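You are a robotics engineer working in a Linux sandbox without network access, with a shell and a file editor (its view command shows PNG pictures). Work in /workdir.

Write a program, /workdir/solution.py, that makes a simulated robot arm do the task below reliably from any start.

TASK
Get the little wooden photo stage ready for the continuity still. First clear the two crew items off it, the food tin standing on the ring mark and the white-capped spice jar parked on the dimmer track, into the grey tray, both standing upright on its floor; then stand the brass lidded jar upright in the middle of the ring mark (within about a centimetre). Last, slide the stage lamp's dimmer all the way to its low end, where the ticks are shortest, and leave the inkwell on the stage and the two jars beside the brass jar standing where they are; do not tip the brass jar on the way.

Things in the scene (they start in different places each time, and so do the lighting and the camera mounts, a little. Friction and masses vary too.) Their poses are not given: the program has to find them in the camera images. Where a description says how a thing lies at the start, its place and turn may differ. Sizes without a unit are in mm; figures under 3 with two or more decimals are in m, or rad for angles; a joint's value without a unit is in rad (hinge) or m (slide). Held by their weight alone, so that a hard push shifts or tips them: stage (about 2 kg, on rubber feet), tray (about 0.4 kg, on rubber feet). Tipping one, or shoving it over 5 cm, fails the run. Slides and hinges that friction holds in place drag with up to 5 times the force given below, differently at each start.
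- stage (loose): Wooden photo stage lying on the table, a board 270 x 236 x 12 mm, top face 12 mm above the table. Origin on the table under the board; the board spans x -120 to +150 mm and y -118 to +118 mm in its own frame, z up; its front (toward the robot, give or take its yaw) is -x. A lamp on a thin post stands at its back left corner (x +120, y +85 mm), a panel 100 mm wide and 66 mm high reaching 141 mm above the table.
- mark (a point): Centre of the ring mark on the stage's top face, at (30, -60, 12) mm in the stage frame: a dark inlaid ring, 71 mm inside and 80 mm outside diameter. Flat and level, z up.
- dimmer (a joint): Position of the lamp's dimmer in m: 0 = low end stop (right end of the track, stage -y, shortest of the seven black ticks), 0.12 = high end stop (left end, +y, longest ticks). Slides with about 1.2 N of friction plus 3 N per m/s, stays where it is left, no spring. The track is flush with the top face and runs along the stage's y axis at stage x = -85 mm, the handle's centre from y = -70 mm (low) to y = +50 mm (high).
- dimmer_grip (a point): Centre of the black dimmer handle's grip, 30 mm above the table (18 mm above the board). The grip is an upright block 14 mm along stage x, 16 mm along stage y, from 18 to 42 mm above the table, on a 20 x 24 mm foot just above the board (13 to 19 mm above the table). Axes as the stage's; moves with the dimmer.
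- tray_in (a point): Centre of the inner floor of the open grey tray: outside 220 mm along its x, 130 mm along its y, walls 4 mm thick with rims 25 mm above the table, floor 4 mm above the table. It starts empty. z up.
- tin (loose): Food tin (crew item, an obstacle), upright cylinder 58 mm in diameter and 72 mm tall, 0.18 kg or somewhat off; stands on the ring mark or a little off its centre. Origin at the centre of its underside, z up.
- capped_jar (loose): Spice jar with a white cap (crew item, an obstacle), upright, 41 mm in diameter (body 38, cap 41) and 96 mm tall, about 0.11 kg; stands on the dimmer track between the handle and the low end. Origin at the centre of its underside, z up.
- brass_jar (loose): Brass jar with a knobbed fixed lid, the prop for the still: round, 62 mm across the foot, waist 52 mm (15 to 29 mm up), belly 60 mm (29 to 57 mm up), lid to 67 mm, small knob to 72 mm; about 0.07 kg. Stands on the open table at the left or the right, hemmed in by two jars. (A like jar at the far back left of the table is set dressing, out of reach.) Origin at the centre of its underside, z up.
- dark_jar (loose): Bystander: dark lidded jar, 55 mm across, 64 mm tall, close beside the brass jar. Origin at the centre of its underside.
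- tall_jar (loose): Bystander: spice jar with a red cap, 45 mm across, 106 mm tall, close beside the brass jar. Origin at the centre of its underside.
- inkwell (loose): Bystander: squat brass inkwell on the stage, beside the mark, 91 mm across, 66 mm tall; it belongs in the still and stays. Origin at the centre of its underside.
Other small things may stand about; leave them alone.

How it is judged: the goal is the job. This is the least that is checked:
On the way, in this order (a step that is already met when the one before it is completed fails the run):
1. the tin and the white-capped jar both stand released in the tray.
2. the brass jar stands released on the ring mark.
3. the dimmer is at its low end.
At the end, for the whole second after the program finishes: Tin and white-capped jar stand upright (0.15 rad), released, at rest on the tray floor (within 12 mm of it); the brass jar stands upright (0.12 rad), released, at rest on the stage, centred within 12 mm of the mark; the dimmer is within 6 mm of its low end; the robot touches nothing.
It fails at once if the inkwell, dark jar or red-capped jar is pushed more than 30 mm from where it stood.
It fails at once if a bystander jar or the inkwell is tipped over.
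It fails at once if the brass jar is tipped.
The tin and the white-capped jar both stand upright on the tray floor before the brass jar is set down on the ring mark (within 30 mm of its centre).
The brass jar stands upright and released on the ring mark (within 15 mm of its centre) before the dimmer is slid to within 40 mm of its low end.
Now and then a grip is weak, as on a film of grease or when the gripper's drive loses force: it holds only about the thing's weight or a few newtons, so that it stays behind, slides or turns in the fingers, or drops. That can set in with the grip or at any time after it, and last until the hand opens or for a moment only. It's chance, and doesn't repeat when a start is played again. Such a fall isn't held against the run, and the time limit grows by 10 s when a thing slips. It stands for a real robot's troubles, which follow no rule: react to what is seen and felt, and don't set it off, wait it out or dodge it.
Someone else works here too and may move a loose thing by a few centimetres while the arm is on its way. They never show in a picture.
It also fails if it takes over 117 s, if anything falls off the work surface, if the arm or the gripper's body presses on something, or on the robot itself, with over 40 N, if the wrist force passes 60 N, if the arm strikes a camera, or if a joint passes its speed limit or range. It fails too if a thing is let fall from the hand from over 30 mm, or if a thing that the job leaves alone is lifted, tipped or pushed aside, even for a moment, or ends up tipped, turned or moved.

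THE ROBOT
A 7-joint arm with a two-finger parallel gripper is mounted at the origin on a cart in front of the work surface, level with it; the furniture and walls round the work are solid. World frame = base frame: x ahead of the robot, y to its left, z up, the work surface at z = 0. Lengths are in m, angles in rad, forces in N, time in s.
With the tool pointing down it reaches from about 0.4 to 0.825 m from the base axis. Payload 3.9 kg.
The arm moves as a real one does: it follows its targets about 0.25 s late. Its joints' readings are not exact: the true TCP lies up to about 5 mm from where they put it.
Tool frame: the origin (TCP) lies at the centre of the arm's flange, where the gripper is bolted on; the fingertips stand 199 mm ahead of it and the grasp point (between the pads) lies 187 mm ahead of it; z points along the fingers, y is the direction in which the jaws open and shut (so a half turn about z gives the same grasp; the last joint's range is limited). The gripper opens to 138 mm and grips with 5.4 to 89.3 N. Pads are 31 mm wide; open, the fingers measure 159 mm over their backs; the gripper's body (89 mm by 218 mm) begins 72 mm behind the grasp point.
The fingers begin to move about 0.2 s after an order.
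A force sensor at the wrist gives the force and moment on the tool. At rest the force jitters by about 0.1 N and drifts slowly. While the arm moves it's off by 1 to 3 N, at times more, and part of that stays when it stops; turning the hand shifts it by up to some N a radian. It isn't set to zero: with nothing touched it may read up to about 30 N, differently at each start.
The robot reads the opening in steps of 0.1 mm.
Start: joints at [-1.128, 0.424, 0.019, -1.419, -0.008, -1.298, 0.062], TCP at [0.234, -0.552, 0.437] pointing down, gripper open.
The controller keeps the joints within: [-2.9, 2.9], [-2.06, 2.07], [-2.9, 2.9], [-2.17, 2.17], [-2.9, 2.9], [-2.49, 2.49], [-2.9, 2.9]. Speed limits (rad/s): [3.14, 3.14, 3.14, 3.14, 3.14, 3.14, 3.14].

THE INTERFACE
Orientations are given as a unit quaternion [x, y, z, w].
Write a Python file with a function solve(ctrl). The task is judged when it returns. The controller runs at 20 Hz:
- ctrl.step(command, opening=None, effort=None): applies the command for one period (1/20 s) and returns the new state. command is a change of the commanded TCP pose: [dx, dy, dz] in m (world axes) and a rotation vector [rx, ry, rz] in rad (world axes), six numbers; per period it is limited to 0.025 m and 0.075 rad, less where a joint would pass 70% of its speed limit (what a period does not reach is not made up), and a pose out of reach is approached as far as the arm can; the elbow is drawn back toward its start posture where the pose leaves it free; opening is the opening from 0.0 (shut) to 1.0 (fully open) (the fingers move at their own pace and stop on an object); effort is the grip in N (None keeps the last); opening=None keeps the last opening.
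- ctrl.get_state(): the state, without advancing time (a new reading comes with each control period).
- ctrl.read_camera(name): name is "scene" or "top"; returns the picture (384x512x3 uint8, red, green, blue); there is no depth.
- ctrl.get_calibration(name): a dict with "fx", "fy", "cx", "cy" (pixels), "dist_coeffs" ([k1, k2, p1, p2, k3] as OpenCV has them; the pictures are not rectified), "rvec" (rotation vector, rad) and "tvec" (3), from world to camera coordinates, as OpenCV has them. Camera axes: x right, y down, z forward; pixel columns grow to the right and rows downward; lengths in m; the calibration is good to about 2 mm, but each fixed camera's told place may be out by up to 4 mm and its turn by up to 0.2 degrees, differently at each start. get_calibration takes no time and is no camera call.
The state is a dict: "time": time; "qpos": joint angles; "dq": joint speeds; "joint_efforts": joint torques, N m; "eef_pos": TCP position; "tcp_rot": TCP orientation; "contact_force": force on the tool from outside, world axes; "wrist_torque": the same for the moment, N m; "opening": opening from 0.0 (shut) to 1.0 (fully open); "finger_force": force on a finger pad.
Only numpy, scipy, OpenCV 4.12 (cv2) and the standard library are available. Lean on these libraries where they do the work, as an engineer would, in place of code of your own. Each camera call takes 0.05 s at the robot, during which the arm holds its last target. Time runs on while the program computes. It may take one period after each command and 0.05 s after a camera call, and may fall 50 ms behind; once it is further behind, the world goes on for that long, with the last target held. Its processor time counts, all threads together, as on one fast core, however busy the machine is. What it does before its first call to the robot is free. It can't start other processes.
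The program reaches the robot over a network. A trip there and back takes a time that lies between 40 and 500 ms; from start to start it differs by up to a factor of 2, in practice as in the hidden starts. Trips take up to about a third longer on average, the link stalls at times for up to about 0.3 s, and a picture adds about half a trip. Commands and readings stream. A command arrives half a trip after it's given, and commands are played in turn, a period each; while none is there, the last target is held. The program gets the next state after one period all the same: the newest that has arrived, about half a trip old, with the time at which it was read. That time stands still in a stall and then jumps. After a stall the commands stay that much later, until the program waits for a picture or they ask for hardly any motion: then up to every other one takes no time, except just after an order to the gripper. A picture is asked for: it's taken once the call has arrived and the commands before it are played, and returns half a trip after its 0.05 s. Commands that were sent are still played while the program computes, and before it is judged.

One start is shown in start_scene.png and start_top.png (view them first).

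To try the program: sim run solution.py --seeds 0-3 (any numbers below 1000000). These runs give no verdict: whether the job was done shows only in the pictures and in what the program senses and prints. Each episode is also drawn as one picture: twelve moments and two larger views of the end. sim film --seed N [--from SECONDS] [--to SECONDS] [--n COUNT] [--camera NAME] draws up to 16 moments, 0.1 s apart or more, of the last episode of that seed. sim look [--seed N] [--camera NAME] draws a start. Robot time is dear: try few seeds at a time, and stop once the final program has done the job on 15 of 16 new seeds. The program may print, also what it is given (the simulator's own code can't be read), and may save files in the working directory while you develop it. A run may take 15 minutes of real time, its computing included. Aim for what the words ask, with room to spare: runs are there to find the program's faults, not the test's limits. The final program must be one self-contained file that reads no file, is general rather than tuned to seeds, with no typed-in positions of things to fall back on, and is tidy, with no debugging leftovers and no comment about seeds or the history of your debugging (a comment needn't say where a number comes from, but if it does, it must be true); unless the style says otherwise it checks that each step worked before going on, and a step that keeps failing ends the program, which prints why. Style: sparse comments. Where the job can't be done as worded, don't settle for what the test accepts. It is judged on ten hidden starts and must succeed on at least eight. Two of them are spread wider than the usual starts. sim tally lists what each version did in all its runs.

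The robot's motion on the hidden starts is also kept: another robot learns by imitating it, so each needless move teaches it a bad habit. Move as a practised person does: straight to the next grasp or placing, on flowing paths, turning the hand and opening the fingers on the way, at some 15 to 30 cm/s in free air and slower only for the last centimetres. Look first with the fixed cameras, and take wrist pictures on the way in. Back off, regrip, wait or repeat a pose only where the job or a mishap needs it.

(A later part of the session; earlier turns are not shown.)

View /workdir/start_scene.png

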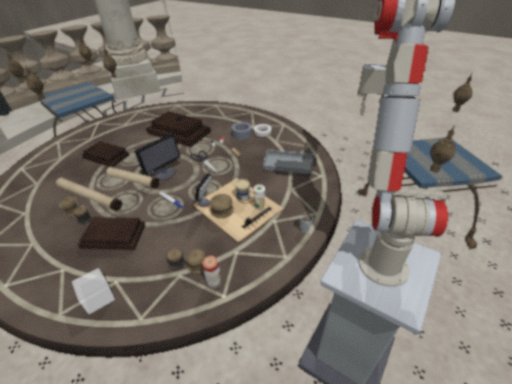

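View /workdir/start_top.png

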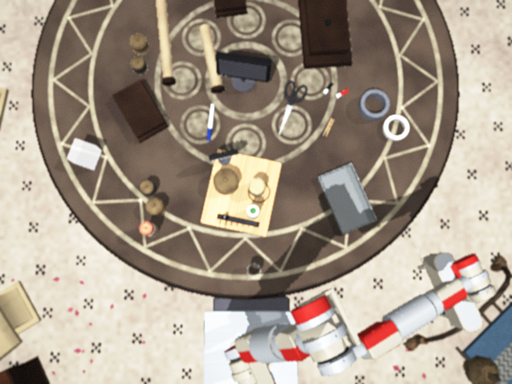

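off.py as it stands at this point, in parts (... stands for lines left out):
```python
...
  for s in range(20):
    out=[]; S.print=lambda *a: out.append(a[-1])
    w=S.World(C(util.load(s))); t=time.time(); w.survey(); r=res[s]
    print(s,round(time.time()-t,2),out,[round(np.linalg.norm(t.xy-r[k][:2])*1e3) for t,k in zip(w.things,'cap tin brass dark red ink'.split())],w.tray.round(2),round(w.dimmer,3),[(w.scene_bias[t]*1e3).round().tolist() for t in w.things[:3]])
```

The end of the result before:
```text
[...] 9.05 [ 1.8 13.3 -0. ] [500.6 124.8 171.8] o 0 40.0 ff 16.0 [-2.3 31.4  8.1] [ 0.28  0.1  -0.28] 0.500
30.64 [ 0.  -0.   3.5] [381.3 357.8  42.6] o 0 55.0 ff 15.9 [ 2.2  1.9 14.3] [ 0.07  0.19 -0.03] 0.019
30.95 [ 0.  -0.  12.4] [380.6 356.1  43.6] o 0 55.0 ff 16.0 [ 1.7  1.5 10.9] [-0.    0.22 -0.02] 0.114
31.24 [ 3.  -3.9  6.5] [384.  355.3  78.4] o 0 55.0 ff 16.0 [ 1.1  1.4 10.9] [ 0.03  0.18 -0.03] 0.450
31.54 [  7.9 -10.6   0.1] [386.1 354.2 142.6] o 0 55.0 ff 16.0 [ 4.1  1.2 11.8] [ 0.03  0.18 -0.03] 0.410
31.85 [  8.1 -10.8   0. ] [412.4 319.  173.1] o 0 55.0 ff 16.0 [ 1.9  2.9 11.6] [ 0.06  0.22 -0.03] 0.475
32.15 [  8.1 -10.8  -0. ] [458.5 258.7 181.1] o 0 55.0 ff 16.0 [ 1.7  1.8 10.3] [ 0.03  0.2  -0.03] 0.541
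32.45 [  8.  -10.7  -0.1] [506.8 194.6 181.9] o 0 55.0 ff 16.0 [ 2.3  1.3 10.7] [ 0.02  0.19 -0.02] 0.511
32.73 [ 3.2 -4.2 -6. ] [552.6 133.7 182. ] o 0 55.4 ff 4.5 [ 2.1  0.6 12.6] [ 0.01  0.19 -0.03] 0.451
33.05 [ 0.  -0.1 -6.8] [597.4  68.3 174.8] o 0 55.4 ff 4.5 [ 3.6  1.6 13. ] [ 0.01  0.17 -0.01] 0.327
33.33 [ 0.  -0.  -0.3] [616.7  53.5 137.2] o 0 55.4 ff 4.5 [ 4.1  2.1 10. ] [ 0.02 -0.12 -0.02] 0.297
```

```bash
cd /workdir; cat > scan.py <<'E'
from hv import *
import itertools
D={k:[] for k in('bt','bw','bs','tt','ts','js','jt','bsw')}
for sd,d,w,sc,tp in episodes(range(14)):
    vt=S.View(w.top,tp[0][1]); vs=S.View(w.scene,sc[0][1])
    D['bt'].append((vt,w.brass.xy,0)); D['tt'].append((vt,w.tin.xy,.012)); D['jt'].append((vt,w.jar.xy,.012))
    D['ts'].append((vs,w.tin.xy,.012)); D['js'].append((vs,w.jar.xy,.012))
    if sd not in(7,13): D['bs'].append((vs,w.brass.xy,0))
    if sd in(2,3,4,5,6,8,9,11,13):
        D['bw'].append((S.View(w.top,tp[-1][1]),S.to_world(w.stage,S.MARK),.012))
pickle.dump(0,open('/dev/null','wb'))
def fit(v,xy,z,sh):
    def f(p):
        p[:,2]=S.bearing(p[:,:2]-v.camera.pos[:2]); p[:,3]=z; return v.outline(sh,p)
    return S.search(f,(*xy,0),(.009,.009,0),(.0015,.0015,1),2)
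for k,z,rs in(('bt',.058,np.arange(.025,.032,.001)),('bw',.058,np.arange(.025,.032,.001)),('bs',.06,np.arange(.024,.032,.001)),('tt',.072,np.arange(.025,.032,.001)),('ts',.072,np.arange(.025,.032,.001)),('jt',.096,np.arange(.018,.024,.001)),('js',.096,np.arange(.018,.024,.001))):
    print(k,'lid',[(round(r*1e3),round(float(np.mean([fit(*a,S.arc(r,z))[1] for a in D[k]])),3)) for r in rs])
for k in('bt','bw','bs'):
  for zl in(.05,.057,.064):
    for r in(.027,.028,.029):
      print(k,zl,r,[round(float(np.mean([fit(*a,np.concatenate([S.arc(r,zl,-1.7,1.7),S.arc(rb,.004,2,4.28)]))[1] for a in D[k]])),3) for rb in(.026,.028,.030,.032)])
E
python3 scan.py
```

```text
bt lid [(25, 0.236), (26, 0.247), (27, 0.256), (28, 0.26), (29, 0.256), (30, 0.242), (31, 0.223)]
bw lid [(25, 0.266), (26, 0.275), (27, 0.289), (28, 0.296), (29, 0.311), (30, 0.334), (31, 0.355)]
bs lid [(24, 0.15), (25, 0.149), (26, 0.147), (27, 0.145), (28, 0.142), (29, 0.14), (30, 0.137), (31, 0.132)]
tt lid [(25, 0.283), (26, 0.277), (27, 0.256), (28, 0.234), (29, 0.233), (30, 0.241), (31, 0.24)]
ts lid [(25, 0.267), (26, 0.267), (27, 0.264), (28, 0.258), (29, 0.248), (30, 0.236), (31, 0.219)]
jt lid [(18, 0.267), (19, 0.249), (20, 0.257), (21, 0.284), (22, 0.298), (23, 0.294), (24, 0.269)]
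js lid [(18, 0.237), (19, 0.265), (20, 0.291), (21, 0.309), (22, 0.32), (23, 0.323), (24, 0.318)]
bt 0.05 0.027 [0.247, 0.228, 0.221, 0.218]
bt 0.05 0.028 [0.242, 0.226, 0.221, 0.221]
bt 0.05 0.029 [0.236, 0.222, 0.222, 0.22]
bt 0.057 0.027 [0.236, 0.225, 0.221, 0.22]
bt 0.057 0.028 [0.231, 0.224, 0.222, 0.22]
bt 0.057 0.029 [0.227, 0.223, 0.223, 0.219]
bt 0.064 0.027 [0.23, 0.224, 0.223, 0.219]
bt 0.064 0.028 [0.226, 0.223, 0.224, 0.219]
bt 0.064 0.029 [0.224, 0.224, 0.223, 0.217]
bw 0.05 0.027 [0.332, 0.357, 0.363, 0.354]
bw 0.05 0.028 [0.351, 0.37, 0.369, 0.353]
bw 0.05 0.029 [0.366, 0.376, 0.369, 0.347]
bw 0.057 0.027 [0.35, 0.365, 0.361, 0.343]
bw 0.057 0.028 [0.365, 0.372, 0.362, 0.339]
bw 0.057 0.029 [0.372, 0.373, 0.357, 0.33]
bw 0.064 0.027 [0.361, 0.365, 0.353, 0.327]
bw 0.064 0.028 [0.37, 0.367, 0.349, 0.319]
bw 0.064 0.029 [0.373, 0.363, 0.341, 0.313]
bs 0.05 0.027 [0.124, 0.123, 0.125, 0.126]
bs 0.05 0.028 [0.123, 0.124, 0.126, 0.127]
bs 0.05 0.029 [0.122, 0.125, 0.127, 0.128]
bs 0.057 0.027 [0.134, 0.137, 0.141, 0.143]
bs 0.057 0.028 [0.133, 0.137, 0.141, 0.142]
bs 0.057 0.029 [0.133, 0.137, 0.139, 0.14]
bs 0.064 0.027 [0.147, 0.149, 0.147, 0.143]
bs 0.064 0.028 [0.146, 0.146, 0.144, 0.139]
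bs 0.064 0.029 [0.143, 0.142, 0.139, 0.135]
```

```bash
cd /workdir; cat > scan2.py <<'E'
from hv import *
A=S.arc
models={'now':np.concatenate([A(.029,.061),A(.03,.002,2.1,4.2)]),
'sil':np.concatenate([A(.029,.055,-1.7,1.7),A(.028,.004,1.9,4.38)]),
'sil30':np.concatenate([A(.030,.055,-1.7,1.7),A(.029,.004,1.9,4.38)]),
'mid':np.concatenate([A(.031,.038)]),
'lid':A(.028,.058)}
def fit(v,xy,z,sh):
    def f(p):
        p[:,2]=S.bearing(p[:,:2]-v.camera.pos[:2]); p[:,3]=z; return v.outline(sh,p)
    return S.search(f,(*xy,0),(.015,.015,0),(.0015,.0015,1),2)
ims=[]
for sd,d,w,sc,tp in episodes((2,3,4,5,6,8,9,11,13)):
    m=S.to_world(w.stage,S.MARK)
    for p in [p for p in tp if p[2]['time']>33 and abs(S.to_local(w.stage,p[2]['eef_pos'][:2])-(-.085,.03)).max()<.035][:2]+[tp[-1]]:
        v=S.View(w.top,p[1]); r={k:fit(v,m,.012,sh)[0][:2] for k,sh in models.items()}
        print(sd,round(p[2]['time']),{k:((x-m)*1e3).round(1).tolist() for k,x in r.items()})
    v=S.View(w.top,tp[0][1]); print('    table',{k:((fit(v,w.brass.xy,0,sh)[0][:2]-w.brass.xy)*1e3).round(1).tolist() for k,sh in models.items()})
E
python3 scan2.py
```

```text
2 35 {'now': [0.0, -4.5], 'sil': [-6.0, -9.5], 'sil30': [-3.5, -6.5], 'mid': [-8.5, -9.5], 'lid': [-2.0, 5.0]}
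2 43 {'now': [0.0, -4.5], 'sil': [-6.0, -10.0], 'sil30': [-3.5, -6.5], 'mid': [-8.0, -8.5], 'lid': [-2.0, 5.0]}
    table {'now': [-0.5, -1.0], 'sil': [-1.0, -1.5], 'sil30': [0.0, 2.5], 'mid': [2.5, -5.5], 'lid': [0.5, -2.0]}
3 37 {'now': [0.5, -2.0], 'sil': [-0.5, -1.5], 'sil30': [0.0, -1.5], 'mid': [-2.5, -2.0], 'lid': [-0.5, -1.5]}
3 46 {'now': [-0.5, -1.5], 'sil': [-1.0, -2.0], 'sil30': [-0.5, -2.0], 'mid': [-3.0, -2.0], 'lid': [-1.5, -2.0]}
    table {'now': [-1.0, 0.0], 'sil': [2.0, 1.5], 'sil30': [0.5, 2.0], 'mid': [1.5, -5.0], 'lid': [0.0, -1.0]}
4 35 {'now': [2.5, 1.0], 'sil': [1.0, 2.0], 'sil30': [1.5, 1.5], 'mid': [0.5, 2.0], 'lid': [-7.5, 3.0]}
4 43 {'now': [2.5, 1.0], 'sil': [1.5, 2.0], 'sil30': [1.5, 1.5], 'mid': [0.5, 2.0], 'lid': [-7.5, 3.0]}
    table {'now': [0.0, 0.0], 'sil': [-2.5, 0.0], 'sil30': [-3.0, -0.5], 'mid': [2.5, -4.0], 'lid': [0.0, 0.5]}
5 37 {'now': [1.5, -0.5], 'sil': [0.5, 0.0], 'sil30': [1.5, -0.5], 'mid': [-1.0, 1.0], 'lid': [-3.0, 8.5]}
5 46 {'now': [1.0, 0.0], 'sil': [0.0, 1.0], 'sil30': [0.5, 1.0], 'mid': [-1.5, 1.5], 'lid': [-7.0, 9.5]}
    table {'now': [0.0, 2.0], 'sil': [0.0, 2.5], 'sil30': [0.5, 3.0], 'mid': [3.0, 6.0], 'lid': [-1.5, 0.5]}
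6 38 {'now': [-11.0, 3.0], 'sil': [-1.0, 2.0], 'sil30': [-1.0, 2.5], 'mid': [-3.0, 3.0], 'lid': [-0.5, 2.0]}
6 47 {'now': [0.0, 2.5], 'sil': [-1.0, 2.0], 'sil30': [-1.0, 2.5], 'mid': [-3.0, 3.0], 'lid': [-0.5, 2.0]}
    table {'now': [-1.5, 0.0], 'sil': [2.5, 12.0], 'sil30': [2.5, 13.0], 'mid': [6.5, 2.5], 'lid': [0.0, 1.0]}
8 39 {'now': [0.5, 2.5], 'sil': [0.0, 2.5], 'sil30': [0.5, 2.5], 'mid': [-1.5, 3.0], 'lid': [-10.0, -0.5]}
8 49 {'now': [0.5, 2.5], 'sil': [0.0, 2.5], 'sil30': [0.5, 2.5], 'mid': [-1.5, 3.0], 'lid': [-10.0, -0.5]}
    table {'now': [-0.5, -0.5], 'sil': [-0.5, -1.5], 'sil30': [0.5, -1.5], 'mid': [1.5, 5.0], 'lid': [-1.0, 0.5]}
9 38 {'now': [1.5, 2.0], 'sil': [0.0, 2.5], 'sil30': [0.5, 2.5], 'mid': [-2.0, 3.5], 'lid': [0.5, 1.5]}
9 72 {'now': [-12.5, 5.0], 'sil': [-1.0, 3.5], 'sil30': [-0.5, 3.5], 'mid': [-3.0, 4.5], 'lid': [-1.5, 3.0]}
    table {'now': [1.0, 1.0], 'sil': [0.5, 1.5], 'sil30': [0.5, 2.5], 'mid': [1.0, 6.5], 'lid': [1.0, 1.0]}
11 34 {'now': [-11.0, -1.0], 'sil': [-7.0, -3.5], 'sil30': [-8.0, -3.0], 'mid': [-7.5, -3.0], 'lid': [-11.5, -1.0]}
11 43 {'now': [7.0, -5.0], 'sil': [6.5, -5.5], 'sil30': [7.0, -5.0], 'mid': [5.0, -5.5], 'lid': [-1.0, -3.0]}
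11 51 {'now': [7.5, -4.5], 'sil': [6.5, -5.5], 'sil30': [7.5, -5.0], 'mid': [5.0, -4.5], 'lid': [-1.0, -3.0]}
    table {'now': [0.5, 0.0], 'sil': [-1.0, 0.0], 'sil30': [-1.5, 0.5], 'mid': [2.5, 4.5], 'lid': [0.5, 0.5]}
13 39 {'now': [2.5, -0.5], 'sil': [0.5, -2.0], 'sil30': [1.0, -2.0], 'mid': [0.0, -2.0], 'lid': [1.5, 1.0]}
13 48 {'now': [3.0, -2.0], 'sil': [1.0, -3.0], 'sil30': [1.5, -3.5], 'mid': [0.5, -4.0], 'lid': [3.0, -1.0]}
    table {'now': [0.0, 0.0], 'sil': [-2.0, 1.5], 'sil30': [-1.5, 0.5], 'mid': [1.0, -4.0], 'lid': [1.0, -1.0]}
```

```bash
cd /workdir; cp solution.py v2.py; python3 - <<'E'
from ed import *
rep("CARRY_HEIGHT =","INNER, OUTER = 0.43, 0.825  # paths stay between these distances from the base axis\nCARRY_HEIGHT =")
rep("SIDE_STIFFNESS = 1100.0  # N/m at the fingers\n","")
rep("TRAY_EDGES = rectangle(-0.110, 0.110, -0.065, 0.065, RIM_Z)\n","")
between("        r, z = self.lid_radius","\n\nclass World",'''        r, z = self.lid_radius, self.lid_z
        body = [arc(self.radius, 0.003, 2.0, 4.3)]
        parts = [(self.lid_colour, arc(0.78 * r, z)[::3, 0]),
                 ("dot", arc(0.004, z)[::7, 0]) if self.dot else (self.lid_colour, arc(0.35 * r, z)[::7, 0])]
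        if view.name == "scene":
            body += [line((0, y, 0.004), (0, y, z - 0.004), 0.008) for y in (-self.radius, self.radius)]
            if self.side_colour:
                wall = [arc(self.radius, h * z, 2.4, 3.9)[::2].mean(1) for h in (0.25, 0.5, 0.72)]
                parts.append((self.side_colour, np.concatenate(wall)))
        edges = view.outline(np.concatenate(body + [arc(r, z)]), poses)
        on_wood = poses[:, 3] == BOARD_Z
        if self.lid_colour == "brass" and on_wood.any():
            # Against the bright board the near rim of a brass lid does not show.
            edges[on_wood] = view.outline(np.concatenate(body + [arc(1.04 * r, z - 0.005, -1.7, 1.7)]), poses[on_wood])
        colour = np.mean([view.fill(c, points, poses) for c, points in parts], 0)
        return (2 * edges + 0.7 * colour) * np.minimum(colour / 0.35, 1)
''')
rep('0.030, 0.072, 0.029, 0.061','0.0295, 0.072, 0.0285, 0.060')
rep('0.029, 0.072, 0.028, 0.072','0.029, 0.072, 0.027, 0.072')
rep('0.0195, 0.096, 0.0205, 0.096','0.0195, 0.096, 0.0215, 0.096')
between("    def find_dimmer","    def survey","")
between("        self.dimmer = self.find_dimmer(scene","        self.scene_bias[\"stage\"]","")
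rep("self.stage = self.tray = self.dimmer = None","self.stage = self.tray = None")
rep('''        if skip != "dimmer":
            rows.append((*to_world(self.stage, (TRACK_X, self.dimmer)), 0.012, 0.042))
''','''        if skip != "dimmer":
            rows += [(*to_world(self.stage, (TRACK_X, y)), 0.012, HANDLE_Z) for y in (0.02, DIMMER_HIGH)]
''')
rep("BOARD_Z, TRAY_Z, RIM_Z = 0.012, 0.004, 0.025","BOARD_Z, TRAY_Z, RIM_Z, HANDLE_Z = 0.012, 0.004, 0.025, 0.042")
rep("self.find_tray([top], pose)\n        require(value, 0.6","self.find_tray(top, pose)\n        require(value, 0.4")
rep("self.find_tray([scene], self.tray)","self.find_tray(scene, self.tray)")
between("    def find_tray","    def find_stage",'''    def find_tray(self, view, pose):
        """Fits the step from grey to not grey round the tray's silhouette, which shadows leave alone."""
        eye = to_local(pose, view.camera.pos[:2])
        rim = rectangle(-0.110, 0.110, -0.065, 0.065, 0)
        middle, (dx, dy, _) = rim.mean(1), np.diff(rim, axis=1)[:, 0].T
        outward = at_height(unit(np.arctan2(-dx, dy)), 0)
        middle[:, 2] = RIM_Z * (((eye - middle[:, :2]) * outward[:, :2]).sum(1) < 0)
        inside, outside = (np.concatenate([middle + side * d * outward for d in (0.004, 0.011)]) for side in (-1, 1))
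        return search(lambda p: view.fill("grey", inside, p) - view.fill("grey", outside, p), pose,
                      (0.056, 0.056, 0.3), (0.007, 0.007, 0.075))

''')
rep("self.find_tray([view], start), 0.45, 0.013","self.find_tray(view, start), 0.25, 0.008")
between("    def hidden_from_above","    def sight_hand",'''    def in_sight(self, camera, thing, xy, pose, gap):
        """Whether most of the thing's lid would show past its neighbours and the arm at this pose."""
        balls = [(*t.xy, self.floor(t.xy) + z, t.radius) for t in self.things if t is not thing and t.xy is not None
                 for z in np.linspace(t.radius, t.height - 0.6 * t.radius, 4)]
        hand = [(0, side * (gap / 2 + 0.005), z, 0.016) for side in (-1, 1) for z in (0, 0.025, 0.05)]
        hand += [(0, y, z, 0.035) for y in np.linspace(-0.08, 0.08, 5) for z in (0.1, 0.13, 0.16)]
        hand += [(-0.045, 0, 0.085, 0.022), (0, 0, 0.22, 0.04), (0, 0, 0.27, 0.04), (0, 0, 0.33, 0.085)]
        balls += [(*to_world(pose[[0, 1, 3]], (x, y)), pose[2] + z, r) for x, y, z, r in hand]
        balls += list(np.linspace((*pose[:2], pose[2] + 0.33, 0.055), (*0.36 * pose[:2], 0.67, 0.11), 8))
        balls = np.array(balls)
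        lid = at_height(xy + 0.7 * thing.lid_radius * unit(np.arange(8) * np.pi / 4), self.floor(xy) + thing.lid_z)
        ray = camera.pos - lid
        ray /= np.linalg.norm(ray, axis=1, keepdims=True)
        to_ball = balls[:, None, :3] - lid
        nearest = np.maximum((to_ball * ray).sum(-1, keepdims=True), 0) * ray
        return (np.linalg.norm(to_ball - nearest, axis=-1) < balls[:, 3:]).any(0).mean() < 0.2

''')
rep('''    def send(self, pose):''','''    def refresh(self):
        """Read the state after a picture, and start afresh from it if the arm is not where it was sent."""
        self.state = self.ctrl.get_state()
        if np.linalg.norm(self.position - self.pose[:3]) > 0.03:
            self.wait(lambda: self.at_rest, 1.0)
            self.sync()

    def send(self, pose):''')
between("class Job:","def solve",'''class Job:
    def __init__(self, ctrl):
        self.world = World(ctrl)
        self.arm = Arm(ctrl)
        self.home = self.arm.pose.copy()
        self.synced = False
        self.dimmed = False

    def pose(self, xy, z, yaw, tilt=0.0):
        return np.r_[xy + self.world.offset(xy), z, yaw, tilt]

    def look(self, camera):
        view = camera.look()
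        self.arm.refresh()
        if camera is self.world.top:
            self.world.sight_hand(view, self.arm.state)
        return view

    def sees(self, camera, thing, xy):
        return self.world.in_sight(camera, thing, xy, self.arm.pose, self.arm.gap)

    # Planning

    def clearance(self, xy, z, yaw, gap, skip):
        obstacles = self.world.obstacles(skip)
        local = to_local(np.r_[xy, yaw], obstacles[:, :2])
        parts = (((0, 0), (0.016, gap / 2 + 0.012), z - TIP), ((0, 0), (0.032, 0.110), z + PALM),
                 ((-0.04, 0), (0.022, 0.022), z + PALM))
        return min(np.maximum(box_distance(local - centre, half) - obstacles[:, 2], 2 * (bottom - obstacles[:, 3])).min()
                   for centre, half, bottom in parts)

    def choose_yaw(self, places, z, gap, skip, options=None):
        """The turn of the hand that keeps clear of the neighbours with little turning, and its clearance."""
        now = self.arm.pose[3]
        options = now + np.arange(-18, 18) * np.pi / 36 if options is None else options
        options = [yaw for yaw in np.add.outer(np.arange(-2, 3) * np.pi, options).ravel()
                   if abs(yaw - bearing(places[0])) < 2.4]
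        room = {yaw: min(self.clearance(xy, z, yaw, gap, skip) for xy in places) for yaw in options}
        yaw = max(room, key=lambda yaw: min(room[yaw], 0.02) - 0.004 * abs(yaw - now))
        return yaw, room[yaw]

    def plan_grasp(self, thing):
        """Height, turn and opening, gripping higher or opening less only where it is cramped."""
        plans = []
        for higher, spare in ((0, 0.036), (0.009, 0.036), (0, 0.026), (0.009, 0.018)):
            z, gap = self.world.floor(thing.xy) + thing.grip_z + higher, 2 * thing.radius + spare
            yaw, room = self.choose_yaw([thing.xy], z, gap, thing)
            plans.append((room, z, yaw, gap))
            if room > 0.01:
                break
        print("  clearance", np.round(max(plans), 3))
        return max(plans)[1:]

    def route(self, goal, hang=TIP):
        """Legs up, across and down to the goal; hang is how far the load reaches below the grasp point."""
        start = self.arm.pose
        way = np.linspace(start, goal, 41)
        radius = np.linalg.norm(way[:, :2], axis=1)
        via = way[radius.argmin()].copy()
        corners = [start, goal]
        if radius.min() < min(INNER, radius[0], radius[-1]) - 0.01:
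            via[:2] *= INNER / radius.min()
            corners.insert(1, via)
        way = np.concatenate([np.linspace(a[:2], b[:2], 40) for a, b in zip(corners, corners[1:])])
        obstacles = self.world.obstacles()
        distance = np.linalg.norm(way[:, None] - obstacles[:, :2], axis=2).min(0) - obstacles[:, 2]
        far = np.linalg.norm(goal[:2] - start[:2]) > 0.15
        z = max([goal[2], hang + (CARRY_HEIGHT if far else 0.06)]
                + list(obstacles[distance < 0.075, 3] + hang + 0.03)
                + list(obstacles[distance < 0.14, 3] - PALM + 0.03))
        legs = [(np.r_[corner[:2], z, corner[3:]], FAST) for corner in corners[int(start[2] >= z):]]
        if start[2] < z - 0.04:
            legs.insert(0, (start + (0, 0, 0.006, 0, 0), SLOW))
        return legs + [(goal, FAST)]

    def lookout(self, thing, yaw, gap):
        """The last pose on the way in from which a camera still sees the thing, and that camera."""
        world = self.world
        z = world.top_of(thing) + LOOK_GAP + TIP
        behind = unit(bearing(thing.xy - world.scene.pos[:2]))
        towards = self.arm.pose[:2] - thing.xy
        if np.linalg.norm(towards) < 0.15:
            towards = np.sign(thing.xy[1]) * unit(bearing(thing.xy) - np.pi / 2)
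        options = [(world.scene, d * behind) for d in (0, 0.02, 0.04)]
        options += [(world.top, d * unit(bearing(towards))) for d in np.arange(0.08, 0.3, 0.02)]
        for camera, shift in options:
            pose = self.pose(thing.xy + shift, z, yaw)
            pose[:2] *= min(1, OUTER / np.linalg.norm(pose[:2]))
            if camera is world.top:
                pose[2] = self.route(pose)[-2][0][2]
            if world.in_sight(camera, thing, thing.xy, pose, gap + 0.01):
                break
        return pose, camera

    def destination(self, thing):
        world = self.world
        if thing is world.brass:
            return to_world(world.stage, MARK)
        other = world.tin if thing is world.jar else world.jar
        if self.in_place(other):
            spots = to_world(world.tray, np.c_[np.linspace(-0.06, 0.06, 25), np.zeros(25)])
            return spots[np.abs(np.linalg.norm(spots - other.xy, axis=1) - 0.094).argmin()]
        spots = to_world(world.tray, [(-0.047, 0), (0.047, 0)])
        return spots[np.linalg.norm(spots - world.stage[:2], axis=1).argmax()]

    def in_place(self, thing):
        world = self.world
        if thing.xy is None:
            return False
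        if thing is world.brass:
            return np.linalg.norm(to_local(world.stage, thing.xy) - MARK) < 0.009
        return box_distance(to_local(world.tray, thing.xy), np.array((0.110, 0.065)) - thing.radius) == 0

    def next_thing(self):
        return next((t for t in (self.world.jar, self.world.tin, self.world.brass) if not self.in_place(t)), None)

    # Checking

    def check_before_grasp(self, thing, camera):
        arm, world = self.arm, self.world
        view = self.look(camera)
        if not self.synced:
            arm.wait(lambda: np.abs(arm.state["dq"]).max() < 0.1, 0.5)
            self.look(world.top)
            arm.wait(lambda: arm.at_rest, 0.5)
            arm.sync()
            self.synced = True
        if world.floor(thing.xy) == BOARD_Z:
            world.follow_support("stage", view)
        if not world.follow(thing, view):
            self.search_for(thing, thing.xy)
            raise Mishap(f"the {thing.name} was not where it had been")
        for other in world.things:
            if other is not thing and other.xy is not None and np.linalg.norm(other.xy - thing.xy) < 0.12:
                if self.sees(camera, other, other.xy):
                    world.follow(other, view, least=0.75)

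    def check_tray(self, view, held=None):
        """Update the tray and what has been put in it from a picture from above."""
        world = self.world
        if np.linalg.norm(self.arm.pose[:2] - world.tray[:2]) > 0.22:
            world.follow_support("tray", view)
        for thing in (world.jar, world.tin):
            if thing is not held and self.in_place(thing) and self.sees(world.top, thing, thing.xy):
                if not world.follow(thing, view):
                    thing.last_seen, thing.xy = thing.xy, None

    def search_for(self, thing, near):
        """Find a thing that is not where it should be, standing further back each time it does not show."""
        arm, world = self.arm, self.world
        thing.xy = None
        print("  searching for", thing.name, near.round(3))
        if arm.pose[2] < 0.15:
            arm.move((np.r_[arm.pose[:2], 0.17, arm.pose[3:]], FAST))
        arm.hold(0.4)
        xy, value = world.find(thing, [self.look(world.scene)], near, 0.1)
        print("    scene", xy.round(3), value)
        if value > 0.6:
            thing.xy = xy - world.scene_bias[thing]
            return
        side = bearing(near) + (-0.75 if bearing(near) > -0.5 else 0.75)
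        aside = np.r_[0.48 * unit(side), 0.24, np.clip(arm.pose[3], side - 2, side + 2), 0]
        for pose in (aside, self.home):
            arm.move(*self.route(pose))
            views = [self.look(world.scene), self.look(world.top)]
            xy, _ = world.find(thing, views, (0.56, 0), (0.28, 0.66), 0.006)
            xy, value = world.find(thing, views[1:], xy, 0.009, 0.003)
            print("    top", xy.round(3), value)
            if value > 0.7 and (not self.sees(world.scene, thing, xy) or world.find(thing, views[:1], xy, 0.012)[1] > 0.35):
                thing.xy = xy
                return
        raise Failure(f"cannot find the {thing.name} standing anywhere")

    # Acting

    def descend(self, xy, z, yaw, top, gap):
        """Lower the hand to z, beside or round something whose top is at the given height."""
        arm = self.arm
        if np.linalg.norm(xy) > OUTER + 0.005:
            raise Failure("what is to be taken lies out of reach")
        above = self.pose(xy, min(top + TIP + 0.03, arm.pose[2]), yaw)
        aside = np.linalg.norm(above[:2] - arm.pose[:2])
        if aside > 0.045 or abs(yaw - arm.pose[3]) > 0.3:
            legs = self.route(above)
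        else:
            legs = [(above, 0.6 * NEAR if aside > 0.01 else NEAR)]
        legs += [(self.pose(xy, z + 0.012, yaw), NEAR), (self.pose(xy, z, yaw), 1.5 * SLOW)]
        rest = arm.force
        arm.fingers(gap)
        if not arm.move(*legs, stop=lambda: arm.force[2] - rest[2] > 8):
            arm.move((np.r_[arm.pose[:2], top + LOOK_GAP + TIP, arm.pose[3:]], FAST))
            raise Mishap("the fingers met something on the way down")

    def grip(self, width):
        """Close the fingers, meanwhile taking a picture from above; tells whether they hold that width."""
        arm = self.arm
        arm.hold(2 * DT)
        arm.fingers(0)
        arm.hold(3 * DT)
        view = self.look(self.world.top)
        arm.wait(lambda: arm.state["finger_force"] > 0.6 * GRIP or arm.gap < 0.003, 0.6)
        held = -0.008 < arm.gap - width < 0.005
        if held and arm.state["finger_force"] < 0.6 * GRIP:
            print("The grip is weak: gripping again")
            self.release(width + 0.016)
            arm.fingers(0)
            arm.hold(0.5)
            arm.wait(lambda: arm.state["finger_force"] > 0.6 * GRIP, 0.6)
        print("  gripped", round(arm.gap, 4), round(arm.state["finger_force"], 1))
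        return view, held

    def release(self, gap):
        arm = self.arm
        closed = arm.gap
        arm.fingers(gap)
        if not arm.wait(lambda: arm.gap > min(closed + 0.002, gap - 0.002), 2.0):
            raise Failure("the gripper does not open")

    def pick(self, thing):
        """Returns where the thing's axis lies from the grasp point along the pads, and the height of the grip."""
        arm, world = self.arm, self.world
        z, yaw, gap = self.plan_grasp(thing)
        if not (thing.just_found and np.linalg.norm(arm.pose[:2] - thing.xy) < 0.1):
            pose, camera = self.lookout(thing, yaw, gap)
            arm.move(*self.route(pose), gap=gap)
            self.check_before_grasp(thing, camera)
            z, yaw, gap = self.plan_grasp(thing)
        thing.just_found = False
        self.descend(thing.xy, z, yaw, world.top_of(thing), gap)
        view, held = self.grip(2 * thing.radius)
        self.check_tray(view, thing)
        if not held:
            self.release(gap)
            self.search_for(thing, thing.xy)
            raise Mishap(f"the {thing.name} was not taken")
        if self.next_thing() not in (thing, None):
            self.release(gap)
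            raise Mishap("an item is no longer standing in the tray")
        return (self.pose(thing.xy, z, yaw)[:2] - arm.position[:2]) @ unit(yaw), z - world.floor(thing.xy)

    def put(self, thing, along, hang):
        arm, world = self.arm, self.world
        gap = 2 * thing.radius + 0.024
        xy = self.destination(thing)
        z = world.floor(xy) + hang
        yaw, _ = self.choose_yaw([xy], z, gap, thing)
        thing.xy = None

        def lost():
            return arm.gap < 2 * thing.radius - 0.010

        def goal(height):
            return self.pose(xy - along * unit(yaw), height, yaw)

        def check_held():
            if lost():
                self.search_for(thing, arm.position[:2])
                raise Mishap(f"the {thing.name} slipped out of the fingers")

        def landed(force):
            return arm.force[2] - rest[2] > force or lost()

        arm.move(*self.route(goal(z + 0.045), hang), stop=lost)
        check_held()
        support = "stage" if thing is world.brass else "tray"
        local = to_local(getattr(world, support), xy)
        world.follow_support(support, self.look(world.scene))
        xy = to_world(getattr(world, support), local)
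        check_held()
        rest = arm.force
        aside = np.linalg.norm(goal(z)[:2] - arm.pose[:2]) > 0.008
        first = (goal(z + 0.035), SLOW) if aside else (goal(z + 0.012), NEAR)
        if arm.move(first, (goal(z - 0.0015), SLOW), stop=lambda: landed(4)) and not arm.wait(lambda: landed(1.2), 0.6):
            arm.move((goal(z - 0.006), 0.01), stop=lambda: landed(1.2))
        print("  put", thing.name, np.round(arm.force - rest, 1), round(arm.position[2] - z, 4), round(arm.pose[2] - z, 4), round(along, 4))
        check_held()
        self.release(gap)
        thing.xy = xy

    def dim(self):
        """Push the handle along its track with the shut fingers until the end stop is felt."""
        arm, world = self.arm, self.world
        z = 0.038
        sweep = to_world(world.stage, [(TRACK_X, y) for y in np.linspace(0.085, -0.055, 6)])
        yaw, room = self.choose_yaw(sweep, z, 0, "dimmer", [world.stage[2]])
        standoff = 0.008 + 0.0105
        if room < 0.01:
            turned = self.choose_yaw(sweep, z, 0, "dimmer", [world.stage[2] + np.pi / 2])
            if turned[1] > room:
                yaw, standoff = turned[0], 0.008 + 0.0155
        print("  dimmer room", room, standoff)

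        def behind(y):
            return to_world(world.stage, (TRACK_X, y + standoff))

        def handle():
            xy = arm.position[:2]
            return to_local(world.stage, xy - world.offset(xy))[1] - standoff

        start = DIMMER_HIGH + 0.014
        arm.move(*self.route(self.pose(behind(start), 0.09, yaw)), gap=0)
        view = self.look(world.top)
        world.follow_support("stage", view)
        self.check_tray(view)
        if self.sees(world.top, world.brass, world.brass.xy) and not world.follow(world.brass, view):
            self.search_for(world.brass, world.brass.xy)
        print("  brass off", np.round((to_local(world.stage, world.brass.xy) - MARK) * 1e3, 1))
        if self.next_thing():
            raise Mishap(f"the {self.next_thing().name} is not in its place")
        self.descend(behind(start), z, yaw, HANDLE_Z, 0)
        rest, drag = arm.force, []

        def push():
            return (arm.force - rest)[:2] @ unit(world.stage[2] + np.pi / 2)

        def at_stop():
            if handle() > DIMMER_LOW + 0.012:
                drag.append(push())
                return push() > 14
            return push() > np.median(drag[-10:]) + 2.5

        legs = ((DIMMER_LOW + 0.01, NEAR), (DIMMER_LOW - 0.003, 0.8 * SLOW), (DIMMER_LOW - 0.025, 0.012))
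        stopped = not arm.move(*[(self.pose(behind(y), z, yaw), speed) for y, speed in legs], stop=at_stop)
        reached = handle()
        print("  dimmer at", round(reached, 4), stopped, np.median(drag[-10:]), push(), arm.force - rest)
        arm.move((self.pose(behind(reached + 0.012), z + 0.015, yaw), NEAR), (self.pose(behind(reached + 0.012), 0.11, yaw), FAST))
        if not stopped or abs(reached - DIMMER_LOW) > 0.011:
            raise Mishap("the dimmer's end stop was not felt where it should be")
        self.dimmed = True

    def run(self):
        world = self.world
        world.sight_hand(world.survey(), self.arm.state)
        mishaps = {}
        while self.next_thing() or not self.dimmed:
            thing = self.next_thing()
            try:
                if thing is None:
                    self.dim()
                elif thing.xy is None:
                    self.search_for(thing, thing.last_seen)
                else:
                    self.put(thing, *self.pick(thing))
            except Mishap as why:
                mishaps[thing] = mishaps.get(thing, 0) + 1
                if mishaps[thing] > 3:
                    raise Failure(why)
                print("Trying again:", why)


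''')
rep("    xy: np.ndarray = None\n","    xy: np.ndarray = None\n    last_seen: np.ndarray = None\n    just_found: bool = False\n")
rep("thing.xy = xy - world.scene_bias[thing]\n","thing.xy, thing.just_found = xy - world.scene_bias[thing], True\n")
done()
E
sed -i "/CHECK dimmer/s/.*/        r.read_camera('scene')/" shim.py
cat > ev.py <<'E'
from hv import *
from scipy.spatial.transform import Rotation as R
def hp(s): 
    r=R.from_quat(s['tcp_rot']); return np.r_[s['eef_pos']+r.apply([0,0,.187]),S.bearing(r.apply([1,0,0])),0]
for sd,d,w,sc,tp in episodes(range(14)):
    out=[]
    for t,i in((w.jar,1),(w.tin,3),(w.brass,5)):
        if sd in(10,12) and i==5: continue
        v=S.View(w.scene,sc[i][1]); keep=t.xy.copy()
        if t is w.brass: w.jar.xy=w.tin.xy=None
        elif t is w.tin: w.jar.xy=None
        xy,val=w.find(t,[v],keep,.1)
        ghost=S.Thing('',t.radius*.3,0,0,0,'',xy=keep+w.scene_bias[t]); w.things.append(ghost); _,alt=w.find(t,[v],keep,.1); w.things.pop()
        out.append('%s see=%d err=%4.1f val=%.2f alt=%.2f'%(t.name[:5],w.in_sight(w.scene,t,keep,hp(sc[i][2]),.09),np.linalg.norm(xy-keep-w.scene_bias[t])*1e3,val,alt))
    true=w.find_tray(S.View(w.top,tp[3 if sd>1 else 4][1]),w.tray)
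    tr=[w.find_tray(S.View(w.scene,sc[i][1]),w.tray) for i in((2,4) if sd not in(10,12) else (2,))]
    print(sd,' | '.join(out),'tray %.2f'%true[1],(w.scene_bias['tray']*1e3).round(),[(((p-w.scene_bias['tray']-true[0])*1e3).round().tolist(),round(float(v),2)) for p,v in tr])
# false positives anywhere
for sd,d,w,sc,tp in episodes(range(14)):
    V=[S.View(w.scene,sc[0][1]),S.View(w.top,tp[0][1])]; out=[]
    for t in w.things[:3]:
        w.things.append(S.Thing('',.03,0,0,0,'',xy=t.xy))
        for v in(V[:1],V[1:],V):
            xy,val=w.find(t,v,(.56,0),(.28,.66),.006); out.append('%.2f(%.2f,%.2f)'%(val,*xy))
        w.things.pop(); out.append('|')
    print(sd,*out)
E
sed -i 's/,round(w.dimmer,3)//' off.py; python3 off.py; python3 ev.py
```

```text
0 0.36 [0.39, 0.91, 1.23, 1.38, 1.15, 1.09, 1.04, 1.26] [1, 3, 3, 2, 1, 4] [0.48 0.3  0.36] [[-1.0, -2.0], [1.0, 2.0], [-2.0, 7.0]]
1 0.34 [0.42, 0.92, 1.29, 1.36, 1.03, 1.11, 1.19, 1.25] [1, 7, 1, 2, 1, 5] [ 0.54  0.44 -0.15] [[-0.0, 1.0], [0.0, -1.0], [-2.0, 5.0]]
2 0.31 [0.39, 0.82, 1.33, 1.33, 1.22, 1.13, 1.22, 1.3] [1, 1, 1, 1, 1, 6] [ 0.49  0.38 -0.71] [[1.0, -2.0], [-1.0, 2.0], [0.0, 4.0]]
3 0.33 [0.4, 0.79, 1.26, 1.41, 1.05, 1.02, 1.07, 1.31] [1, 8, 0, 1, 3, 6] [ 0.49  0.39 -0.54] [[1.0, 0.0], [-1.0, 0.0], [1.0, 1.0]]
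4 0.33 [0.42, 0.88, 1.2, 1.43, 1.16, 1.26, 1.18, 1.43] [1, 3, 1, 1, 0, 5] [ 0.46  0.28 -0.52] [[-1.0, -1.0], [1.0, 1.0], [-3.0, 3.0]]
5 0.33 [0.41, 0.88, 1.21, 1.33, 1.05, 1.09, 1.05, 1.4] [1, 1, 1, 2, 1, 7] [ 0.51 -0.48 -0.72] [[1.0, -2.0], [-1.0, 2.0], [-5.0, 5.0]]
6 0.33 [0.39, 0.91, 1.05, 1.24, 1.05, 1.14, 1.09, 1.4] [1, 3, 5, 1, 1, 9] [ 0.54 -0.29 -0.27] [[-2.0, -1.0], [2.0, 1.0], [-5.0, 6.0]]
7 0.33 [0.41, 0.8, 1.32, 1.45, 1.16, 1.13, 0.87, 1.14] [2, 2, 66, 73, 1, 5] [0.6  0.35 0.52] [[-0.0, -1.0], [0.0, 1.0], [1.0, -5.0]]
8 0.33 [0.4, 0.89, 1.22, 1.41, 1.05, 1.05, 1.06, 1.43] [0, 4, 0, 1, 1, 6] [ 0.55 -0.35 -0.2 ] [[-0.0, -3.0], [0.0, 3.0], [-2.0, 6.0]]
9 0.33 [0.42, 0.84, 1.12, 1.2, 0.96, 0.96, 1.11, 1.36] [0, 2, 3, 1, 2, 9] [ 0.53 -0.33  0.67] [[-1.0, -1.0], [1.0, 1.0], [-7.0, -2.0]]
10 0.33 [0.36, 0.83, 1.15, 1.37, 1.01, 1.2, 1.06, 1.29] [0, 2, 2, 1, 1, 6] [0.59 0.3  0.54] [[-1.0, 0.0], [1.0, -0.0], [-2.0, 5.0]]
11 0.32 [0.42, 0.93, 1.22, 1.38, 1.06, 1.08, 1.1, 1.29] [1, 2, 1, 1, 2, 4] [ 0.53 -0.37 -0.59] [[-0.0, -2.0], [0.0, 2.0], [-3.0, 0.0]]
12 0.31 [0.34, 0.79, 1.2, 1.25, 1.01, 1.05, 1.12, 1.28] [1, 1, 3, 2, 2, 7] [ 0.55  0.38 -0.62] [[-1.0, -0.0], [1.0, 0.0], [-1.0, -4.0]]
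13 0.33 [0.33, 0.82, 1.16, 1.3, 1.1, 1.0, 1.2, 1.26] [0, 3, 0, 1, 3, 5] [ 0.57  0.32 -0.79] [[-0.0, -1.0], [0.0, 1.0], [-0.0, -4.0]]
14 0.32 [0.39, 0.92, 1.3, 1.4, 1.2, 1.01, 1.12, 1.21] [0, 0, 1, 3, 5, 2] [ 0.56 -0.36  0.35] [[-1.0, 1.0], [1.0, -1.0], [1.0, 11.0]]
15 0.31 [0.39, 0.88, 1.14, 1.33, 1.08, 1.14, 0.99, 1.3] [1, 6, 0, 2, 1, 6] [ 0.47 -0.34 -0.25] [[0.0, -1.0], [0.0, 1.0], [-2.0, 3.0]]
16 0.31 [0.42, 0.77, 1.29, 1.35, 1.16, 1.04, 1.08, 1.33] [0, 1, 1, 2, 1, 6] [0.48 0.45 0.56] [[3.0, -2.0], [-3.0, 2.0], [-8.0, 10.0]]
17 0.32 [0.37, 0.8, 1.24, 1.09, 0.91, 1.14, 1.05, 1.19] [2, 2, 2, 1, 2, 6] [ 0.52 -0.3   0.18] [[-2.0, -2.0], [2.0, 2.0], [-4.0, 3.0]]
18 0.33 [0.36, 0.75, 1.24, 1.38, 1.09, 1.06, 1.1, 1.33] [2, 2, 2, 2, 1, 5] [ 0.64 -0.27  0.12] [[-0.0, -1.0], [0.0, 1.0], [1.0, -1.0]]
19 0.32 [0.39, 0.87, 1.17, 1.28, 1.15, 1.18, 0.98, 1.17] [0, 4, 1, 0, 1, 5] [ 0.49 -0.32  0.07] [[-1.0, -2.0], [1.0, 2.0], [-7.0, 6.0]]
0 white see=1 err= 0.3 val=0.92 alt=0.43 | tin see=1 err= 3.5 val=0.82 alt=0.28 | brass see=1 err= 3.6 val=0.67 alt=0.25 tray 0.90 [ 1. -1.  8.] [([0.0, 0.0, -8.0], 0.64), ([-1.0, -2.0, -17.0], 0.6)]
1 white see=1 err= 0.2 val=1.09 alt=0.38 | tin see=1 err= 0.6 val=1.08 alt=0.40 | brass see=1 err= 2.9 val=0.84 alt=0.58 tray 0.92 [ 1. -1.  8.] [([0.0, 0.0, -8.0], 0.75), ([0.0, 0.0, -8.0], 0.8)]
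2 white see=1 err= 0.3 val=1.10 alt=0.48 | tin see=1 err= 0.5 val=0.93 alt=0.36 | brass see=1 err= 3.6 val=0.74 alt=0.43 tray 0.82 [-1. -4.  0.] [([2.0, 0.0, 17.0], 0.57), ([1.0, -1.0, 8.0], 0.72)]
3 white see=1 err= 0.7 val=0.76 alt=0.43 | tin see=1 err= 2.5 val=0.64 alt=0.36 | brass see=1 err= 6.5 val=0.66 alt=0.34 tray 0.79 [0. 2. 0.] [([-1.0, 0.0, -8.0], 0.53), ([-1.0, 1.0, 0.0], 0.63)]
4 white see=1 err= 0.5 val=0.70 alt=0.49 | tin see=1 err= 1.8 val=0.87 alt=0.36 | brass see=1 err= 0.7 val=0.76 alt=0.46 tray 0.87 [-3.  2. 17.] [([-2.0, 0.0, -17.0], 0.56), ([1.0, -1.0, -8.0], 0.68)]
5 white see=1 err= 1.4 val=0.88 alt=0.38 | tin see=1 err= 2.9 val=1.03 alt=0.48 | brass see=1 err= 0.3 val=0.76 alt=0.35 tray 0.86 [ 4. -9. -8.] [([0.0, 1.0, 0.0], 0.45), ([-2.0, 2.0, -17.0], 0.42)]
6 white see=1 err= 0.4 val=1.04 alt=0.42 | tin see=1 err= 0.7 val=0.90 alt=0.46 | brass see=1 err= 6.1 val=0.80 alt=0.39 tray 0.92 [-2. -3.  8.] [([1.0, 1.0, 8.0], 0.62), ([0.0, -1.0, -8.0], 0.6)]
7 white see=1 err= 0.3 val=0.59 alt=0.30 | tin see=1 err= 3.9 val=0.77 alt=0.35 | brass see=1 err= 3.6 val=0.42 alt=0.21 tray 0.81 [ 2. -4.  0.] [([0.0, 2.0, 0.0], 0.6), ([1.0, 0.0, -8.0], 0.58)]
8 white see=1 err= 2.7 val=0.76 alt=0.34 | tin see=1 err= 2.6 val=0.75 alt=0.33 | brass see=1 err= 2.1 val=0.67 alt=0.42 tray 0.85 [ 0. -5.  0.] [([0.0, -1.0, 8.0], 0.6), ([-1.0, -2.0, 8.0], 0.54)]
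9 white see=1 err= 0.4 val=0.95 alt=0.47 | tin see=1 err= 6.6 val=0.83 alt=0.40 | brass see=1 err= 1.5 val=0.80 alt=0.39 tray 0.83 [ 3. -1.  0.] [([-2.0, 0.0, -17.0], 0.51), ([-3.0, 1.0, 0.0], 0.49)]
10 white see=1 err= 0.5 val=0.77 alt=0.40 | tin see=1 err= 4.7 val=1.00 alt=0.48 tray 0.83 [1. 0. 0.] [([-1.0, 2.0, 0.0], 0.52)]
11 white see=1 err= 0.3 val=0.98 alt=0.47 | tin see=1 err= 0.9 val=0.91 alt=0.28 | brass see=1 err= 4.0 val=0.69 alt=0.41 tray 0.91 [ 0.  1. 17.] [([0.0, 0.0, -17.0], 0.66), ([1.0, 0.0, -17.0], 0.55)]
12 white see=1 err= 1.3 val=0.92 alt=0.42 | tin see=1 err= 1.8 val=1.03 alt=0.47 tray 0.78 [-1. -2.  0.] [([0.0, -1.0, 0.0], 0.62)]
13 white see=1 err= 0.2 val=0.75 alt=0.27 | tin see=1 err= 4.4 val=0.75 alt=0.37 | brass see=0 err=23.9 val=0.17 alt=0.13 tray 0.82 [ 0.  0. -8.] [([0.0, -1.0, -0.0], 0.42), ([0.0, 0.0, 8.0], 0.65)]
0 0.47(0.69,0.10) 0.65(0.66,0.57) 0.51(0.66,0.57) | 0.27(0.76,0.04) 0.86(0.53,0.09) 0.43(0.53,0.09) | 0.49(0.59,0.14) 0.33(0.80,-0.30) 0.28(0.58,0.13) |
1 0.51(0.72,-0.39) 0.74(0.32,-0.65) 0.51(0.32,-0.65) | 0.24(0.78,-0.16) 0.80(0.78,-0.50) 0.48(0.78,-0.50) | 0.48(0.47,0.24) 0.29(0.83,-0.25) 0.28(0.47,0.24) |
2 0.46(0.39,-0.34) 0.77(0.52,0.28) 0.51(0.28,-0.64) | 0.30(0.33,0.16) 0.80(0.62,0.11) 0.45(0.79,-0.50) | 0.43(0.66,0.16) 0.43(0.77,0.06) 0.21(0.77,0.06) |
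3 0.52(0.73,-0.41) 0.64(0.66,0.57) 0.48(0.66,0.57) | 0.28(0.33,0.17) 0.93(0.53,0.00) 0.47(0.58,-0.10) | 0.49(0.62,0.02) 0.27(0.81,-0.24) 0.23(0.62,0.02) |
4 0.40(0.33,-0.36) 0.73(0.31,-0.62) 0.51(0.31,-0.62) | 0.46(0.43,-0.03) 0.76(0.47,0.08) 0.49(0.47,0.08) | 0.46(0.54,0.07) 0.31(0.65,-0.02) 0.26(0.54,0.06) |
5 0.45(0.85,-0.09) 0.68(0.47,-0.37) 0.46(0.33,-0.65) | 0.58(0.54,0.15) 0.87(0.78,-0.51) 0.53(0.58,0.10) | 0.39(0.66,0.09) 0.30(0.84,-0.31) 0.24(0.66,0.09) |
6 0.53(0.66,0.57) 0.74(0.32,-0.62) 0.51(0.32,-0.62) | 0.47(0.55,0.14) 0.72(0.74,-0.00) 0.38(0.59,0.15) | 0.49(0.63,0.19) 0.24(0.75,0.13) 0.29(0.63,0.19) |
7 0.39(0.27,-0.61) 0.60(0.65,0.54) 0.45(0.66,0.57) | 0.27(0.30,-0.02) 0.76(0.79,-0.50) 0.44(0.79,-0.50) | 0.45(0.55,0.09) 0.35(0.82,-0.30) 0.26(0.55,0.09) |
8 0.50(0.73,-0.41) 0.60(0.46,-0.28) 0.43(0.32,-0.43) | 0.72(0.56,0.10) 0.80(0.60,0.05) 0.55(0.56,0.10) | 0.48(0.54,0.20) 0.31(0.67,0.15) 0.24(0.54,0.19) |
9 0.44(0.70,0.56) 0.70(0.34,-0.65) 0.56(0.67,0.57) | 0.37(0.76,-0.16) 0.78(0.60,0.02) 0.46(0.79,-0.51) | 0.45(0.63,0.12) 0.21(0.68,-0.06) 0.22(0.63,0.12) |
10 0.42(0.59,-0.31) 0.66(0.65,0.55) 0.45(0.66,0.58) | 0.35(0.34,0.17) 0.76(0.78,-0.50) 0.45(0.78,-0.50) | 0.50(0.68,0.06) 0.27(0.84,-0.32) 0.28(0.67,0.05) |
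11 0.53(0.43,0.47) 0.68(0.64,0.54) 0.52(0.65,0.57) | 0.45(0.77,-0.17) 0.81(0.70,-0.12) 0.43(0.77,-0.17) | 0.52(0.60,-0.01) 0.27(0.66,-0.13) 0.29(0.59,-0.02) |
12 0.42(0.73,-0.41) 0.64(0.33,-0.65) 0.46(0.66,0.57) | 0.25(0.48,-0.50) 0.76(0.52,0.19) 0.38(0.52,0.19) | 0.30(0.56,0.23) 0.16(0.70,0.18) 0.15(0.56,0.22) |
13 0.53(0.73,-0.41) 0.63(0.66,0.57) 0.52(0.66,0.57) | 0.26(0.77,-0.05) 0.63(0.58,-0.08) 0.31(0.58,-0.08) | 0.42(0.56,0.08) 0.45(0.84,-0.23) 0.22(0.84,-0.23) |
```

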